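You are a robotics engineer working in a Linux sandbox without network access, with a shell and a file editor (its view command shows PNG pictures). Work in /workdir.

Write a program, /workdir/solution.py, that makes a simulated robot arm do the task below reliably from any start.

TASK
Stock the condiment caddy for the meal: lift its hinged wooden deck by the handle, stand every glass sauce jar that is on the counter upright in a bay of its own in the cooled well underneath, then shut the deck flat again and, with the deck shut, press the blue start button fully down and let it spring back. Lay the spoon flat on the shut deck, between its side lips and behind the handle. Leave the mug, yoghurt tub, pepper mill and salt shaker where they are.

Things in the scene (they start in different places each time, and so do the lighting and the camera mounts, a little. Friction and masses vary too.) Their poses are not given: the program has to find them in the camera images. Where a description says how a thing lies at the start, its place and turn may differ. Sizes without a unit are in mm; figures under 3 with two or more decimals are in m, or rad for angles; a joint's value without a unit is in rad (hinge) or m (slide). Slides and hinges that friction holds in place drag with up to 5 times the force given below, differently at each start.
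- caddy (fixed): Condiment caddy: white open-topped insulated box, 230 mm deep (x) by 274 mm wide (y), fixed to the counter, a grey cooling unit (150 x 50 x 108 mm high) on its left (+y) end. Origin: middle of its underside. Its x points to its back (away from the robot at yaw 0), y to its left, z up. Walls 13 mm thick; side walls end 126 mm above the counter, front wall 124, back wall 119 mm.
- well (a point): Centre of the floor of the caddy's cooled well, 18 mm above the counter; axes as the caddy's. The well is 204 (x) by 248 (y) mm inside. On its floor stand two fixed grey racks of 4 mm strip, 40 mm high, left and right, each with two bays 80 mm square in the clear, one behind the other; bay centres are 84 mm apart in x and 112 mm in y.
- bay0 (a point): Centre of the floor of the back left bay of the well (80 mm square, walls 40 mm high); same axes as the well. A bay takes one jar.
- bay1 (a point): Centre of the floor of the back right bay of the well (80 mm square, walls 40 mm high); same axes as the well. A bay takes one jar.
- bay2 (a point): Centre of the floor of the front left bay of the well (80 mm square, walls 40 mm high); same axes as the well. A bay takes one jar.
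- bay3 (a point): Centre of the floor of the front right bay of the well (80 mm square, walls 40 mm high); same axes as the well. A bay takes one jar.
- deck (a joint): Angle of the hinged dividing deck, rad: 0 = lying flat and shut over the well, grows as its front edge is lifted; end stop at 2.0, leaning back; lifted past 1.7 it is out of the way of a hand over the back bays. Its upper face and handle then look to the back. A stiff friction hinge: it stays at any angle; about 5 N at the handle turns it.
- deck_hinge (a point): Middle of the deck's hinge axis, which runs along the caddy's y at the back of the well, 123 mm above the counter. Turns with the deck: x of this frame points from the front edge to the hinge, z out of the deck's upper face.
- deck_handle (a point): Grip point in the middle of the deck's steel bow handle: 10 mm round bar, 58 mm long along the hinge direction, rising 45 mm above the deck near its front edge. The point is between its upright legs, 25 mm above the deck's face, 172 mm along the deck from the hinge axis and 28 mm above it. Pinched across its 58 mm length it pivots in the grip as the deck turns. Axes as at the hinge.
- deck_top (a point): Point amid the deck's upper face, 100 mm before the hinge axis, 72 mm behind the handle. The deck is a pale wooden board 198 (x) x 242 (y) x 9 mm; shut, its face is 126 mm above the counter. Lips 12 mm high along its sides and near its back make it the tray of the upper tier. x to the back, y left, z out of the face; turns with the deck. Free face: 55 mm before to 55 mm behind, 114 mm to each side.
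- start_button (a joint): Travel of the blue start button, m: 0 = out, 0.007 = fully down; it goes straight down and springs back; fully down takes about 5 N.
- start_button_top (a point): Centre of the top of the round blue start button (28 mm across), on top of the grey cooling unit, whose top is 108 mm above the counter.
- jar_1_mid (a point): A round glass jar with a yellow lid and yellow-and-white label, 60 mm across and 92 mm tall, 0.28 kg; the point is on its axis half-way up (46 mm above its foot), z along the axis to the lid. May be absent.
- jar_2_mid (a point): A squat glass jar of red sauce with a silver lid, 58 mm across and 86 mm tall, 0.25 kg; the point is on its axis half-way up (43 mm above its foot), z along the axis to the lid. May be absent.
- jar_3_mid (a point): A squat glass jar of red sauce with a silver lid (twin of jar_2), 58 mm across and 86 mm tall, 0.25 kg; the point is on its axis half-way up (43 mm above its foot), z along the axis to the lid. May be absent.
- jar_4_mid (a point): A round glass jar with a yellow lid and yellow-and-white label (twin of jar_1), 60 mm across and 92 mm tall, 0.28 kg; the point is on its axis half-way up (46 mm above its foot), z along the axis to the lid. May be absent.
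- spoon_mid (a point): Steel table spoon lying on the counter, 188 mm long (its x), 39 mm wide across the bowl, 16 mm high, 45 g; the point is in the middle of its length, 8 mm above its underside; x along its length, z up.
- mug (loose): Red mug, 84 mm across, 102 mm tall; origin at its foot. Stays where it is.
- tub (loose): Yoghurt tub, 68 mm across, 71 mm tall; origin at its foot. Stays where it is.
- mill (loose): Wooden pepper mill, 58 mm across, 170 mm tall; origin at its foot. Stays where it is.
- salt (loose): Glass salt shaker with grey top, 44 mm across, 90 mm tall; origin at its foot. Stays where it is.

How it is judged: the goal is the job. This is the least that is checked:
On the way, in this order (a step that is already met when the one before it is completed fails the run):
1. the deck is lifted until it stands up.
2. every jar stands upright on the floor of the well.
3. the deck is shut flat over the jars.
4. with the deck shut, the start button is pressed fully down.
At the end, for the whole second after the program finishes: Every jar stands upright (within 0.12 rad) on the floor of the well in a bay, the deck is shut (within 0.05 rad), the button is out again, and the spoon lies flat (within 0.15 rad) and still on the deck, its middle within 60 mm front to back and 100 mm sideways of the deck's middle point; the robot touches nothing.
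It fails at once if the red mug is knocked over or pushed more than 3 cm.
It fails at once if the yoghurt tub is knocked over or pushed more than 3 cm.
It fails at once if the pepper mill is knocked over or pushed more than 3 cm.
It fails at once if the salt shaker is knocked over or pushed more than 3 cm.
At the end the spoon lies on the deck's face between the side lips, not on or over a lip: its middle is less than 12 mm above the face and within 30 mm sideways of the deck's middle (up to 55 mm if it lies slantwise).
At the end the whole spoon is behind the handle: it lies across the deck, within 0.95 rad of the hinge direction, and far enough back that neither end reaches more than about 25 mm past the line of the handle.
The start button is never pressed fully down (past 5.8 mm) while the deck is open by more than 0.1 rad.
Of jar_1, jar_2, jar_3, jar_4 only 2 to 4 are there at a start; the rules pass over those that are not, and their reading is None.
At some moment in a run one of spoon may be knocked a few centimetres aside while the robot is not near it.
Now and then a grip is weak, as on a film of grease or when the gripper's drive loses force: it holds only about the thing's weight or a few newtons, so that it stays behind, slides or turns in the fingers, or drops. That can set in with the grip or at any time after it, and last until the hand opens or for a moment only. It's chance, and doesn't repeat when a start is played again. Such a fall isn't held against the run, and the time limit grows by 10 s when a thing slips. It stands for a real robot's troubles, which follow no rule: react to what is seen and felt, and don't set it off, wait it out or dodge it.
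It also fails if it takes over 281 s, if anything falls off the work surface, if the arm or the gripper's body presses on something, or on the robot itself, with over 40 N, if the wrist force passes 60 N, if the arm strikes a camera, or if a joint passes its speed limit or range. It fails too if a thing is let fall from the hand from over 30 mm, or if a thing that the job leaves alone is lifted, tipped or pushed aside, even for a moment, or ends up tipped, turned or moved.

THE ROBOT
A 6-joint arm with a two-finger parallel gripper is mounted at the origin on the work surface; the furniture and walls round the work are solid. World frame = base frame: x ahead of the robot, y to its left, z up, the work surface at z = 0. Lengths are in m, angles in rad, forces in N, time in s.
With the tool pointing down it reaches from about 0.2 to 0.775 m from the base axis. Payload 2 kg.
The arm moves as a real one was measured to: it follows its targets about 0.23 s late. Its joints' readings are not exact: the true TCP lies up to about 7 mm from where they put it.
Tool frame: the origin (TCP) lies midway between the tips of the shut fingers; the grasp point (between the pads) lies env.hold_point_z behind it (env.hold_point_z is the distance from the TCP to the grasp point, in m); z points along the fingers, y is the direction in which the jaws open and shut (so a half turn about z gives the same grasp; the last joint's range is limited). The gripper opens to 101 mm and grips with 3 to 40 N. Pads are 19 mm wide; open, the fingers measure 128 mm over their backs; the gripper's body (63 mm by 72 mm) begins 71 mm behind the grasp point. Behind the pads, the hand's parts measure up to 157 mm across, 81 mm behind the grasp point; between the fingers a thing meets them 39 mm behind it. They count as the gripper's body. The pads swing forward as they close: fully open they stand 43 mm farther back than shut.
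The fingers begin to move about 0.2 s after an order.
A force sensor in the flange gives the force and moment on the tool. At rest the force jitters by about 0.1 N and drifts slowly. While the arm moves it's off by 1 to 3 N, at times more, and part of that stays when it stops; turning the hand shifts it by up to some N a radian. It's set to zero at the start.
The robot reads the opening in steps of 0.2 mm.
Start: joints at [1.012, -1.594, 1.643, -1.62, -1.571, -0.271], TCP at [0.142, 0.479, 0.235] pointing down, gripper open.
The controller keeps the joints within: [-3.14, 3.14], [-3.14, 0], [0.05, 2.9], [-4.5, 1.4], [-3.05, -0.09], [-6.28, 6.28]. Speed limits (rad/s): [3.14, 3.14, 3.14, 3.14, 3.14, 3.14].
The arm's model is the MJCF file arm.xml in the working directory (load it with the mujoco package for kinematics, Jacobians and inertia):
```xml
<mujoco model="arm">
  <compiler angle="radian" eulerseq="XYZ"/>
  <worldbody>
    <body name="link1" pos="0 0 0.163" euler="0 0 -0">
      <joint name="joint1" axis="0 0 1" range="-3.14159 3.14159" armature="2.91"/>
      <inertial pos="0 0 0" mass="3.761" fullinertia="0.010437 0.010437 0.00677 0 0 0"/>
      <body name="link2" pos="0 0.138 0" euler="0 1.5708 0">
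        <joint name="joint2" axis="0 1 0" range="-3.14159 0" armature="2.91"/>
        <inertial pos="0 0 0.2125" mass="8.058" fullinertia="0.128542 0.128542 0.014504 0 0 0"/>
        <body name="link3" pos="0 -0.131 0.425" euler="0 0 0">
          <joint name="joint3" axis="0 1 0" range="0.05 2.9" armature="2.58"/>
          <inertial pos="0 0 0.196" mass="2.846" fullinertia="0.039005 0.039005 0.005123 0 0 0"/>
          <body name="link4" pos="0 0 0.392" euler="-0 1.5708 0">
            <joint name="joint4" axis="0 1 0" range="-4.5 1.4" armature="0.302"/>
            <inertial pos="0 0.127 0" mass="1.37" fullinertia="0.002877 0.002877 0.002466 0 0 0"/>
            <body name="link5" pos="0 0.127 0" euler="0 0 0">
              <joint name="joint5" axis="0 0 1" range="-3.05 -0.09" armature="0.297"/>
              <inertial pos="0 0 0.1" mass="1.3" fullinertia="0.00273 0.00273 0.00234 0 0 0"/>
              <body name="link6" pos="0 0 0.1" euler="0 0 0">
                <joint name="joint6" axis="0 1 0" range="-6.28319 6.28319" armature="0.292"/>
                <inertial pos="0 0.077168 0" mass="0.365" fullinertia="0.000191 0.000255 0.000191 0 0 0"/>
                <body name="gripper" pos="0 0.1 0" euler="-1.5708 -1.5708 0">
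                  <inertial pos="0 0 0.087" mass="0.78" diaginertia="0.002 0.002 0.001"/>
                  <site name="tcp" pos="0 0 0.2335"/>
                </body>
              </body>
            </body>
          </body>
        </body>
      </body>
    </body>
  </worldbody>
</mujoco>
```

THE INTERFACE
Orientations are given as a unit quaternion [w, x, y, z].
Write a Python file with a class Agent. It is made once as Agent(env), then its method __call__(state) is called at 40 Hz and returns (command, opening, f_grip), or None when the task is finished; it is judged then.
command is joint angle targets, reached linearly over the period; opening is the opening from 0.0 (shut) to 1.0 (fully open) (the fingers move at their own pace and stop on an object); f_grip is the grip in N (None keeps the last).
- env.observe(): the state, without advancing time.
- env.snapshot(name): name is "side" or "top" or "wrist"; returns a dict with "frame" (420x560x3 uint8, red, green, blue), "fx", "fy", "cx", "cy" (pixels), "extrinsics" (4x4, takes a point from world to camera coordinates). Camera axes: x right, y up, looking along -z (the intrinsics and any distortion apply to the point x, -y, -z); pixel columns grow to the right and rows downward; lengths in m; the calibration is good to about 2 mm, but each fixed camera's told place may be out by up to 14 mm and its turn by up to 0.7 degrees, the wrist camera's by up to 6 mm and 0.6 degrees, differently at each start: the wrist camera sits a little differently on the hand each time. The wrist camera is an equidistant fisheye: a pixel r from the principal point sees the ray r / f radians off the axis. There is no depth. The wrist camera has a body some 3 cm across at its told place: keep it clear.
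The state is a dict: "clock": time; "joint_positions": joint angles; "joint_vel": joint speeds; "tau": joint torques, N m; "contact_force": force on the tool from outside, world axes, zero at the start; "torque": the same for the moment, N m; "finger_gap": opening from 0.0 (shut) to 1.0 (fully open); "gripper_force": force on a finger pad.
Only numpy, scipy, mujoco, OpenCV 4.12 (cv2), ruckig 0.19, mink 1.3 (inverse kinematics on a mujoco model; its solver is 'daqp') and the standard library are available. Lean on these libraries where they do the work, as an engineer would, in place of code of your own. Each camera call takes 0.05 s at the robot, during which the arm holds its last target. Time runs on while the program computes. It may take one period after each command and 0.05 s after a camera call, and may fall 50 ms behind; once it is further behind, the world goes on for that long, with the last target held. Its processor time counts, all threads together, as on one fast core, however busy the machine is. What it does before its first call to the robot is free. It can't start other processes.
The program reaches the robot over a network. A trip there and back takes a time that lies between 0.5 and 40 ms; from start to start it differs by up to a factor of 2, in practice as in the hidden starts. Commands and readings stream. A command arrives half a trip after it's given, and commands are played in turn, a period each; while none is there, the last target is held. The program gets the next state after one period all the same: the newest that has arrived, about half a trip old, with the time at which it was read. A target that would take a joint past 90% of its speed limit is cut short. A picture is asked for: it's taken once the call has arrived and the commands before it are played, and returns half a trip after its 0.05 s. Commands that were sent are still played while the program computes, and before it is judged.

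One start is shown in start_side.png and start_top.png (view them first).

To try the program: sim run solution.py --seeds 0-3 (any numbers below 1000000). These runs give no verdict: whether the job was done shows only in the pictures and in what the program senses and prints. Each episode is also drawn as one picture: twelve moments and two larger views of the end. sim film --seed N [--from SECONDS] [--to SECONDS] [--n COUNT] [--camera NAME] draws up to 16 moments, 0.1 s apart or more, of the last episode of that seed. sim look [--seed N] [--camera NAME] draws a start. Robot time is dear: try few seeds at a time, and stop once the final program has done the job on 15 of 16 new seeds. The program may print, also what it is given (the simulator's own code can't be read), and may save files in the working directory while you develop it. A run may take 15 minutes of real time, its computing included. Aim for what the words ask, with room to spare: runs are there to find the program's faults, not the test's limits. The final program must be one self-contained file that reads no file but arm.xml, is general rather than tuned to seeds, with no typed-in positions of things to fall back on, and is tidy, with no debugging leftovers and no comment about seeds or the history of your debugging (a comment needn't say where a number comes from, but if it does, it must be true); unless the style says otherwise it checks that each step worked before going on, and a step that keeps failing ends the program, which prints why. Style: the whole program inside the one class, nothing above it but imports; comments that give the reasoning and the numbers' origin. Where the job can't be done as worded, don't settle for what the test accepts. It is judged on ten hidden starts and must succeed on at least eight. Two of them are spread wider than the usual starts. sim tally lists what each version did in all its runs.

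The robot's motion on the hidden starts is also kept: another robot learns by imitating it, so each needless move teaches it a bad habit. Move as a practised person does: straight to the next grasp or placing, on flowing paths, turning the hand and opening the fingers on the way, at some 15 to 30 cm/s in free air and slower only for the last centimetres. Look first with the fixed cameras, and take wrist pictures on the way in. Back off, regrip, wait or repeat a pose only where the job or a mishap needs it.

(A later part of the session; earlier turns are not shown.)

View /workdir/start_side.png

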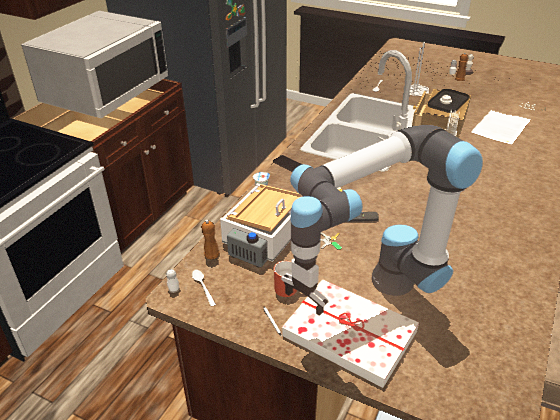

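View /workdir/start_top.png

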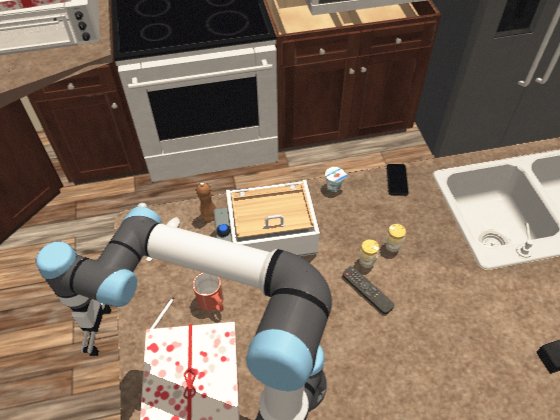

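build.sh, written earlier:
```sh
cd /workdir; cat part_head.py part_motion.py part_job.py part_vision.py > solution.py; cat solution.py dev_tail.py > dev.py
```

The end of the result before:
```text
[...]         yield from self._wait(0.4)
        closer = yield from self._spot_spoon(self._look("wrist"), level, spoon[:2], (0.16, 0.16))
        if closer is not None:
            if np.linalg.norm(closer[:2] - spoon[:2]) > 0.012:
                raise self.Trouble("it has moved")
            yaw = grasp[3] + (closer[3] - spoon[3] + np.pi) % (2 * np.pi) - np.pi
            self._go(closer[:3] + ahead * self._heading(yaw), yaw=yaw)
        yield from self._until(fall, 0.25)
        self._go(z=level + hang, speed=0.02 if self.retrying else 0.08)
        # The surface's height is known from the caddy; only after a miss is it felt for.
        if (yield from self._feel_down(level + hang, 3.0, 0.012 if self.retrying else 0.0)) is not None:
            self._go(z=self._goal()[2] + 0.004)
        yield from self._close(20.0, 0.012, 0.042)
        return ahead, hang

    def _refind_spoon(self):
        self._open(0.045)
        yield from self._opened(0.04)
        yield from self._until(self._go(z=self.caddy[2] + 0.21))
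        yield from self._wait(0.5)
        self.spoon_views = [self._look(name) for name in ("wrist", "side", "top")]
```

```bash
cd /workdir && sh build.sh; wc solution.py; cat solution.py | head -420
```

```bash
cd /workdir && sed -n 421,800p solution.py
```

```bash
cd /workdir && sed -n 801,1150p solution.py
```

```bash
cd /workdir && sed -n 1151,1600p solution.py; sim tally; cat hook_all.py dev_tail.py
```

```text
 1335  8475 70914 solution.py
from collections import deque
from types import SimpleNamespace

import cv2
import mink
import mujoco
import numpy as np
import ruckig
from scipy.optimize import least_squares
from scipy.spatial.transform import Rotation


class Agent:
    """Stocks the condiment caddy: deck up, jars in, deck down, button, spoon.

    The job is a generator that yields once per control period. Strokes of the hand are
    laid over one another and run on by themselves, so corners are rounded, and a picture
    can be taken and its correction blended in while the hand is still on its way.
    A hand pose is (x, y, z, yaw, pitch) of the TCP; pitch 0 points straight down.
    The hand works with its camera towards the robot, clear of the raised deck.
    """

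    class Trouble(Exception):
        """A step did not work and may be tried again."""

    DT = 0.025
    LAG = 0.25          # the arm's 0.23 s and the network
    SPEED = 0.27        # in free air
    CREEP = 0.01        # feeling for a surface: the stiff arm overshoots by 2 N per mm/s

    # The hand, from its data sheet.
    STROKE = 0.101
    LINK, LINK_REST = 0.055, 0.0576   # swinging link that gives 43 mm of retreat over the stroke

    # The caddy, in its own frame. The hinge's x and the button's place are not in the
    # description; they were measured in wrist pictures.
    RIM = 0.126
    FLOOR = 0.018
    HINGE = np.array([0.097, 0.0, 0.123])
    HANDLE = np.array([-0.172, 0.0, 0.028])      # from the hinge, turning with the deck
    HANDLE_WIDTH = 0.058
    BUTTON = np.array([-0.046, 0.162, 0.131])
    TRAY = np.array([0.0, 0.0, 0.126])           # middle of the shut deck's free face
    BAYS = ((-0.042, -0.056), (0.042, -0.056), (-0.042, 0.056), (0.042, 0.056))
    DECK_UP = 1.78      # past 1.7 it clears the hand; much further and it leans on the fingers

    # Rounded boxes that the caddy is recognised by, in mm: turns with the deck, is wood,
    # centre, half sizes, rounding.
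    PARTS = np.array([
        [0, 0, 0, 130.5, 63, 115, 6.5, 63, 3],           # side walls
        [0, 0, 0, -130.5, 63, 115, 6.5, 63, 3],
        [0, 0, -108.5, 0, 62, 6.5, 130, 62, 3],          # front wall
        [0, 0, 108.5, 0, 59.5, 6.5, 130, 59.5, 3],       # back wall
        [0, 0, 0, 0, 9, 108, 130, 9, 3],                 # floor
        [0, 0, -20, 162, 54, 75, 25, 54, 7],             # cooling unit
        [1, 1, -98.5, 0, -1.5, 99, 121, 4.5, 2],         # board
        [1, 1, -98.5, 117.5, 9, 93, 3.5, 6, 2],          # side lips
        [1, 1, -98.5, -117.5, 9, 93, 3.5, 6, 2],
        [1, 0, -98.5, 0, -7.5, 94, 116, 1.5, 0.5],       # dark underside
        [1, 0, -172, 24, 24, 5, 5, 17, 5],               # handle
        [1, 0, -172, -24, 24, 5, 5, 17, 5],
        [1, 0, -172, 0, 43, 5, 23, 5, 5]])

    # Edges of the open hand's +y half in the tool frame, in mm, fitted to wrist pictures:
    # four of the pad, one of the black link, two of its grey cover.
    HAND_EDGES = np.array([
        [[9.5, 62.0, -43.0], [9.2, 54.0, -43.2]], [[8.0, 50.6, -43.2], [-8.0, 50.7, -43.0]],
        [[-9.4, 50.7, -45.0], [-9.5, 50.7, -60.0]], [[8.8, 63.8, -70.0], [8.8, 63.8, -46.0]],
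        [[5.4, 40.6, -78.7], [6.0, 12.6, -85.4]], [[10.9, 28.6, -96.9], [10.7, 59.8, -90.4]],
        [[14.4, 31.9, -114.4], [14.4, 27.1, -101.2]]]) / 1000

    # Height and width are from the description, the lid's radius from pictures. `depth` is
    # how far the lid's top stands behind the TCP in the grasp: the yellow jar is held by its
    # lid alone, since its sloping shoulder squeezes it out of the pads.
    JARS = {"yellow": SimpleNamespace(height=0.092, width=0.060, lid=0.0275, depth=0.031),
            "red": SimpleNamespace(height=0.086, width=0.058, lid=0.0293, depth=0.039)}

    # Half outline of the spoon from its middle towards the bowl, in mm, measured in
    # pictures: place along it, half width, height.
    SPOON = np.array([[-94, 8, 2], [-75, 8, 3], [-50, 6.8, 7], [-25, 5, 11], [0, 3.4, 14], [22, 3.2, 13],
                      [33, 6.8, 10], [42, 15.8, 8], [52, 19, 8], [63, 19.8, 8], [75, 18, 8], [86, 13.5, 9],
                      [93, 6, 9]]) / 1000

    def __init__(self, env):
        cv2.setNumThreads(1)
        self.env = env
        self.arm = mink.Configuration(mujoco.MjModel.from_xml_path("arm.xml"))
        self.sensed = mink.Configuration(self.arm.model)
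        self.ik_task = mink.FrameTask("tcp", "site", position_cost=1.0, orientation_cost=0.3)
        self.log_table = np.log(np.arange(256, dtype=np.float32) + 8)   # the 8 calms noise in the dark
        self.mount = {name: np.zeros(6) for name in ("top", "side", "wrist")}
        self.state = None
        self.forces = deque(maxlen=2)
        self.base, self.strokes = None, []
        self.gap, self.grip = self.STROKE, 20.0
        self.held = None        # width of what is in the fingers
        self.caddy, self.jars, self.bystanders = None, [], []
        self.free_bays, self.wanted, self.retrying = list(self.BAYS), None, False
        self.job = self._job()

    def __call__(self, state):
        self.state = state
        self.forces.append(state["contact_force"])
        if self.base is None:
            self.arm.update(state["joint_positions"])
            place, turn = self._tool()
            self.base = np.r_[place, np.arctan2(turn[1, 0], turn[0, 0]), 0.0]
        try:
            # A load is lost when the fingers run on with nothing between their pads.
            if self.held is not None and self._width() < self.held - 0.005 and state["gripper_force"] < 0.3:
                self._open(self.held)
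                self.job.throw(self.Trouble("it slipped from the fingers"))
            else:
                next(self.job)
        except StopIteration:
            return None
        except RuntimeError as reason:
            print("Stopped:", reason)
            return None
        for stroke in list(self.strokes):
            stroke.time += self.DT
            if stroke.time >= stroke.profile.duration:
                self.base = self.base + stroke.shape(1.0)
                self.strokes = [other for other in self.strokes if other is not stroke]
        return self._joints(self._pose()), self.gap / self.STROKE, self.grip

    # ------------------------------------------------------------------ moving and feeling

    @staticmethod
    def _turn(pose):
        """The tool's rotation matrix; a positive pitch swings the fingers to the camera's side."""
        return Rotation.from_euler("ZXY", np.stack(np.broadcast_arrays(pose[..., 3], np.pi, pose[..., 4]), -1)).as_matrix()

    @staticmethod
    def _heading(yaw):
        return np.array([np.cos(yaw), np.sin(yaw), 0.0])

    @staticmethod
    def _wrap(yaw, place):
        """The yaw, give or take a full turn, that keeps the last joint inside its 2 pi at a place."""
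        most = np.arctan2(place[1], place[0]) + 5.6
        return most - (most - yaw) % (2 * np.pi)

    def _joints(self, pose):
        self.ik_task.set_target(mink.SE3.from_rotation_and_translation(mink.SO3.from_matrix(self._turn(pose)), pose[:3]))
        for _ in range(2):
            speed = mink.solve_ik(self.arm, [self.ik_task], self.DT, "daqp", damping=1e-5)
            self.arm.integrate_inplace(speed, self.DT)
        return self.arm.q

    def _tool(self):
        """Place and rotation of the TCP as the joints read."""
        self.sensed.update(self.state["joint_positions"])
        frame = self.sensed.get_transform_frame_to_world("tcp", "site")
        return frame.translation(), frame.rotation().as_matrix()

    def _tool_in(self, view):
        """Place and rotation of the TCP at the moment of a wrist picture."""
        tool = np.linalg.inv(view.told) @ self.tool_to_camera
        return tool[:3, 3], tool[:3, :3]

    def _force(self):
        return np.mean(self.forces, axis=0)

    def _width(self):
        return self.state["finger_gap"] * self.STROKE

    def _retreat(self, gap):
        """How far the fingertips stand behind the TCP at an opening."""
        sine = self.LINK_REST + gap / 2 / self.LINK
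        return self.LINK * (np.sqrt(1 - self.LINK_REST ** 2) - np.sqrt(1 - sine ** 2))

    @staticmethod
    def _progress(stroke):
        return stroke.profile.at_time(min(stroke.time, stroke.profile.duration))[0][0]

    def _pose(self):
        return self.base + sum(stroke.shape(self._progress(stroke)) for stroke in self.strokes)

    def _goal(self):
        return self.base + sum(stroke.shape(1.0) for stroke in self.strokes)

    def _stroke(self, shape, length, speed):
        """Starts a jerk-limited stroke; shape(s) is its displacement for s from 0 to 1."""
        length = max(length, 1e-4)
        limits, profile = ruckig.InputParameter(1), ruckig.Trajectory(1)
        limits.current_position, limits.target_position = [0.0], [1.0]
        limits.max_velocity, limits.max_acceleration, limits.max_jerk = [speed / length], [1.0 / length], [7.0 / length]
        ruckig.Ruckig(1).calculate(limits, profile)
        self.strokes.append(SimpleNamespace(shape=shape, profile=profile, time=0.0))
        return self.strokes[-1]

    def _go(self, xy=None, z=None, yaw=None, pitch=None, speed=SPEED):
        """Lays a straight stroke over those under way, so that they end at the given values."""
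        goal = self._goal()
        wanted = (*(goal[:2] if xy is None else xy[:2]), z, yaw, pitch)
        change = np.array([0.0 if w is None else w - g for w, g in zip(wanted, goal)])
        # Turning counts as travel: 1.7 rad/s at full speed, and half that in pitch.
        length = max(np.linalg.norm(change[:3]), 0.16 * abs(change[3]), 0.32 * abs(change[4]))
        return self._stroke(lambda s: s * change, length, speed)

    def _wait(self, seconds):
        for _ in range(round(seconds / self.DT)):
            yield

    def _until(self, stroke, left=0.0):
        """Waits until a stroke has at most `left` seconds to run."""
        while stroke.profile.duration - stroke.time > left and any(s is stroke for s in self.strokes):
            yield

    def _arrive(self):
        while self.strokes:
            yield

    def _above(self, z):
        while self._pose()[2] < z and self.strokes:
            yield

    def _over_goal(self, distance, turn=0.25):
        """Waits until the hand is sent to within a level distance and a turn of its goal."""
        while True:
            left = self._goal() - self._pose()
            if np.hypot(*left[:2]) <= distance and np.abs(left[3:]).max() <= turn:
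                return
            yield

    def _halt(self):
        """Drops the strokes, and takes back any depth by which the targets ran ahead of the arm."""
        self.base, self.strokes = self._pose(), []
        self.base[2] = max(self.base[2], self._tool()[0][2] + 0.0005)

    def _feel_down(self, z, limit, give=0.006, xy=None):
        """Watches the descent under way and creeps on from its end to at most `give` below z.

        Returns the height at which more than `limit` newtons stopped the hand, or None.
        """
        rest, creep, spare = deque([self._force()[2]], maxlen=16), None, self.LAG + 0.1
        while spare > 0:
            # The reading wanders with the motion, so it is compared with its recent median.
            if self._force()[2] - np.median(rest) > limit:
                height = self._tool()[0][2]
                self._halt()
                yield
                return height
            rest.append(self._force()[2])
            if creep is None and self._pose()[2] - self._goal()[2] < 0.0005:
                creep = self._go(xy, z - give, speed=self.CREEP)
            if not self.strokes:
                spare -= self.DT
            yield
        return None

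    def _close(self, grip, least, most):
        """Closes the fingers on a thing of a given width, and from then on watches for its loss."""
        self.gap, self.grip = 0.0, grip
        widths, start = deque(maxlen=3), self.state["clock"]
        while self.state["clock"] - start < 2.0:
            widths.append(self._width())
            if self.state["clock"] - start > 0.4 and len(widths) == 3 and np.ptp(widths) < 0.0003:
                break
            yield
        if not least < self._width() < most:
            raise self.Trouble(f"the fingers closed to {1000 * self._width():.0f} mm")
        self.held = self._width()

    def _open(self, gap):
        self.gap, self.held = gap, None

    def _opened(self, width):
        """Waits until the fingers have opened to a width."""
        start = self.state["clock"]
        while self._width() < width and self.state["clock"] - start < 1.5:
            yield

    # ------------------------------------------------------------------ room for the hand

    def _posts(self, jars):
        return [[*jar.at, self.JARS[jar.kind].width / 2, self.JARS[jar.kind].height] for jar in jars]

    def _clearance(self, pose, gap, others=()):
        """Least level distance from the hand to whatever stands as high as it, at a pose."""
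        back, half = self._retreat(gap), gap / 2
        corners = np.array([(0.010, half + 0.0135, -back),            # pads
                            (0.014, half + 0.028, -back - 0.030),     # knuckles
                            (0.032, 0.036, -0.086)])                  # body
        signs = np.array([(a, b, 1) for a in (-1, 0, 1) for b in np.linspace(-1, 1, 9)])
        hand = np.vstack([(corners[:, None] * signs).reshape(-1, 3), self.camera + 0.02 * (signs * (1, 1, 0) + (0, 0, 1))])
        points = hand @ self._turn(pose).T + pose[:3] - (0, 0, self.caddy[2])
        posts = np.reshape(self.bystanders + self._posts(others), (-1, 4))
        away = np.linalg.norm(points[:, None, :2] - posts[:, :2], axis=2) - posts[:, 2]
        room = np.where(points[:, 2:] < posts[:, 3] + 0.008, away, np.inf).min(initial=np.inf)
        # Walls, cooling unit, and the raised deck or the shut one's handle: centre, half sizes, height.
        blocks = [(0, side * 0.1305, 0.115, 0.0065, self.RIM) for side in (-1, 1)]
        blocks += [(side * 0.1085, 0, 0.0065, 0.137, self.RIM) for side in (-1, 1)]
        blocks.append((-0.02, 0.162, 0.075, 0.025, self.BUTTON[2]))
        if self.caddy[4] > 1:
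            blocks.append((0.12, 0, 0.035, 0.121, 0.32))
        else:
            blocks.append((self.HINGE[0] + self.HANDLE[0], 0, 0.005, self.HANDLE_WIDTH / 2, self.RIM + 0.045))
        local = self._to_caddy(points)
        for x, y, half_x, half_y, height in blocks:
            outside = np.abs(local[:, :2] - (x, y)) - (half_x, half_y)
            away = np.hypot(*np.maximum(outside, 0).T) + np.minimum(outside.max(axis=1), 0)
            room = min(room, away[points[:, 2] < height + 0.008].min(initial=np.inf))
        return room

    # ------------------------------------------------------------------ the job

    def _job(self):
        yield from self._find_caddy()
        yield from self._retry("lift the deck", self._lift_deck, self._refind_handle)
        while self.jars:
            yield from self._retry("stand a jar in its bay", self._stow_jar, self._refind_jars)
        yield from self._reach_over_deck()
        yield from self._retry("shut the deck", self._shut_deck, self._refind_handle)
        yield from self._retry("press the button", self._press_button, self._refind_button)
        yield from self._retry("lay the spoon on the deck", self._lay_spoon, self._refind_spoon)

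    def _retry(self, aim, step, recover):
        """Runs a step; after trouble it stops the hand, takes stock and tries again."""
        for attempt in range(5):
            try:
                self.retrying = attempt > 0
                if self.retrying:
                    self._halt()
                    yield from recover()
                yield from step()
                return
            except self.Trouble as trouble:
                print(f"At {self.state['clock']:.1f} s, trying to {aim}: {trouble}.")
        raise RuntimeError(f"five tries to {aim} failed")

    def _facing(self):
        """The hand's yaw with its jaws along the hinge and its camera towards the robot."""
        return self.caddy[3] + np.pi

    def _find_caddy(self):
        """Sees the caddy from above, sets off for its handle, and sees it closely on the way."""
        top, side, wrist = (self._look(name) for name in ("top", "side", "wrist"))
        place, turn = self._tool()
        self.camera = (wrist.eye - place) @ turn
        self.tool_to_camera = wrist.told @ np.block([[turn, place[:, None]], [np.zeros(3), 1]])
        rough = yield from self._search_caddy(top, self._spot_caddy(top), 0.016, 0.004, np.arange(0, 0.61, 0.1))
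        self.caddy, _, met = yield from self._fit_caddy(top, rough, (0.02, 0.02, 0, 0.1, 0.1), (0, 0), (3, 2))
        if met < 0.4:
            raise RuntimeError("the caddy is not to be seen")
        handle = self._handle_pose(self.caddy[4])
        way = self._go(handle, max(handle[2] + 0.1, 0.235), self._facing())
        calibrated = yield from self._calibrate_wrist(wrist)
        self.jars = yield from self._spot_jars(top, 0.0)
        yield from self._until(way, 0.35)
        wrist = self._look("wrist")
        if not calibrated and not (yield from self._calibrate_wrist(wrist)):
            raise RuntimeError("the wrist camera does not see the fingers")
        # The top camera's told pose can put things out by 35 mm.
        rough = yield from self._search_caddy(wrist, self.caddy, 0.04, 0.004, self.caddy[4] + np.array([-0.03, 0.03]))
        caddy, _, met = yield from self._fit_caddy(wrist, rough, (0.01, 0.01, 0.005, 0.05, 0.1), (0, 0), (8, 4, 2))
        if met < 0.3:
            raise RuntimeError("the wrist camera does not find the caddy")
        for jar in self.jars:
            jar.at = jar.at + caddy[:2] - self.caddy[:2]
        self.caddy = caddy
        handle = self._handle_pose(self.caddy[4])
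        self.gap = 0.084
        self._go(handle, yaw=handle[3])
        self._go(z=handle[2], speed=0.17)
        yield from self._wait(0.2)
        wrist = self._look("wrist")
        caddy, _, met = yield from self._fit_caddy(wrist, caddy, (0.005, 0.005, 0.005, 0.02, 0.05), (0, 0), (4, 2))
        if met > 0.4:
            self.caddy = caddy
        handle = self._handle_pose(self.caddy[4])
        self._go(handle, handle[2], handle[3])
        # The caddy is now well known, and serves to correct the fixed cameras.
        for view in (top, side):
            seen = yield from self._search_caddy(view, self.caddy, 0.04, 0.004, self.caddy[4:])
            self.mount[view.name] = np.r_[view.rot @ (seen[:3] - self.caddy[:3]), 0, 0, 0]
            _, self.mount[view.name], _ = yield from self._fit_caddy(view, self.caddy, np.zeros(5), (0.008, 0.005), (3, 2))
        self.first_top = top
        self.glimpsed = yield from self._spot_jars(wrist, self.caddy[2])     # the arm may have hidden one

    # ------------------------------------------------------------------ deck

    def _pinch_point(self, angle):
        """Where the pads hold the handle, from the hinge, in the caddy's axes.

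        Pivoting under load, the pads creep along its legs: some 8 mm away from the deck as it
        is lifted, and back as it is shut. The path allows for that.
        """
        point = self.HANDLE + (0, 0, 0.009 * np.sin(min(angle, np.pi / 2)) ** 2 - 0.003)
        return cv2.Rodrigues(np.array([0.0, angle, 0.0]))[0] @ point

    def _handle_pose(self, angle):
        """The hand's pose when it pinches the handle with the deck at an angle."""
        ahead = self.env.hold_point_z + self._retreat(self.HANDLE_WIDTH)
        return np.r_[self._to_world(self.HINGE + self._pinch_point(angle)) - (0, 0, ahead), self._facing(), 0.0]

    def _swing_deck(self, end):
        """Pinches the handle as the hand arrives and leads it round the hinge.

        The hand gives way to forces that do not turn the deck.
        """
        yield from self._arrive()
        rest, start = self._force(), self.caddy[4]
        # The handle cannot centre itself, so the first finger meets it gently; the full
        # grip is for a hinge that may drag with 25 N.
        yield from self._close(15.0, self.HANDLE_WIDTH - 0.009, self.HANDLE_WIDTH + 0.006)
        self.grip = 40.0
        first, axes = self._handle_pose(start), self._frames(self.caddy)[0][0]
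        self._stroke(lambda s: self._handle_pose(start + s * (end - start)) - first, 0.175 * abs(end - start), 0.18)
        while self.strokes:
            x, _, z = (self._tool()[0] - first[:3]) @ axes + self._pinch_point(start)
            tangent = axes @ (z, 0, -x) / np.hypot(x, z)
            force = self._force() - rest
            # 0.2 mm/s per N: at the arm's 15 N/mm and its lag, more would oscillate.
            self.base[:3] += 0.0002 * self.DT * (force - tangent * (force @ tangent))
            yield

    def _lift_deck(self):
        yield from self._swing_deck(self.DECK_UP)
```

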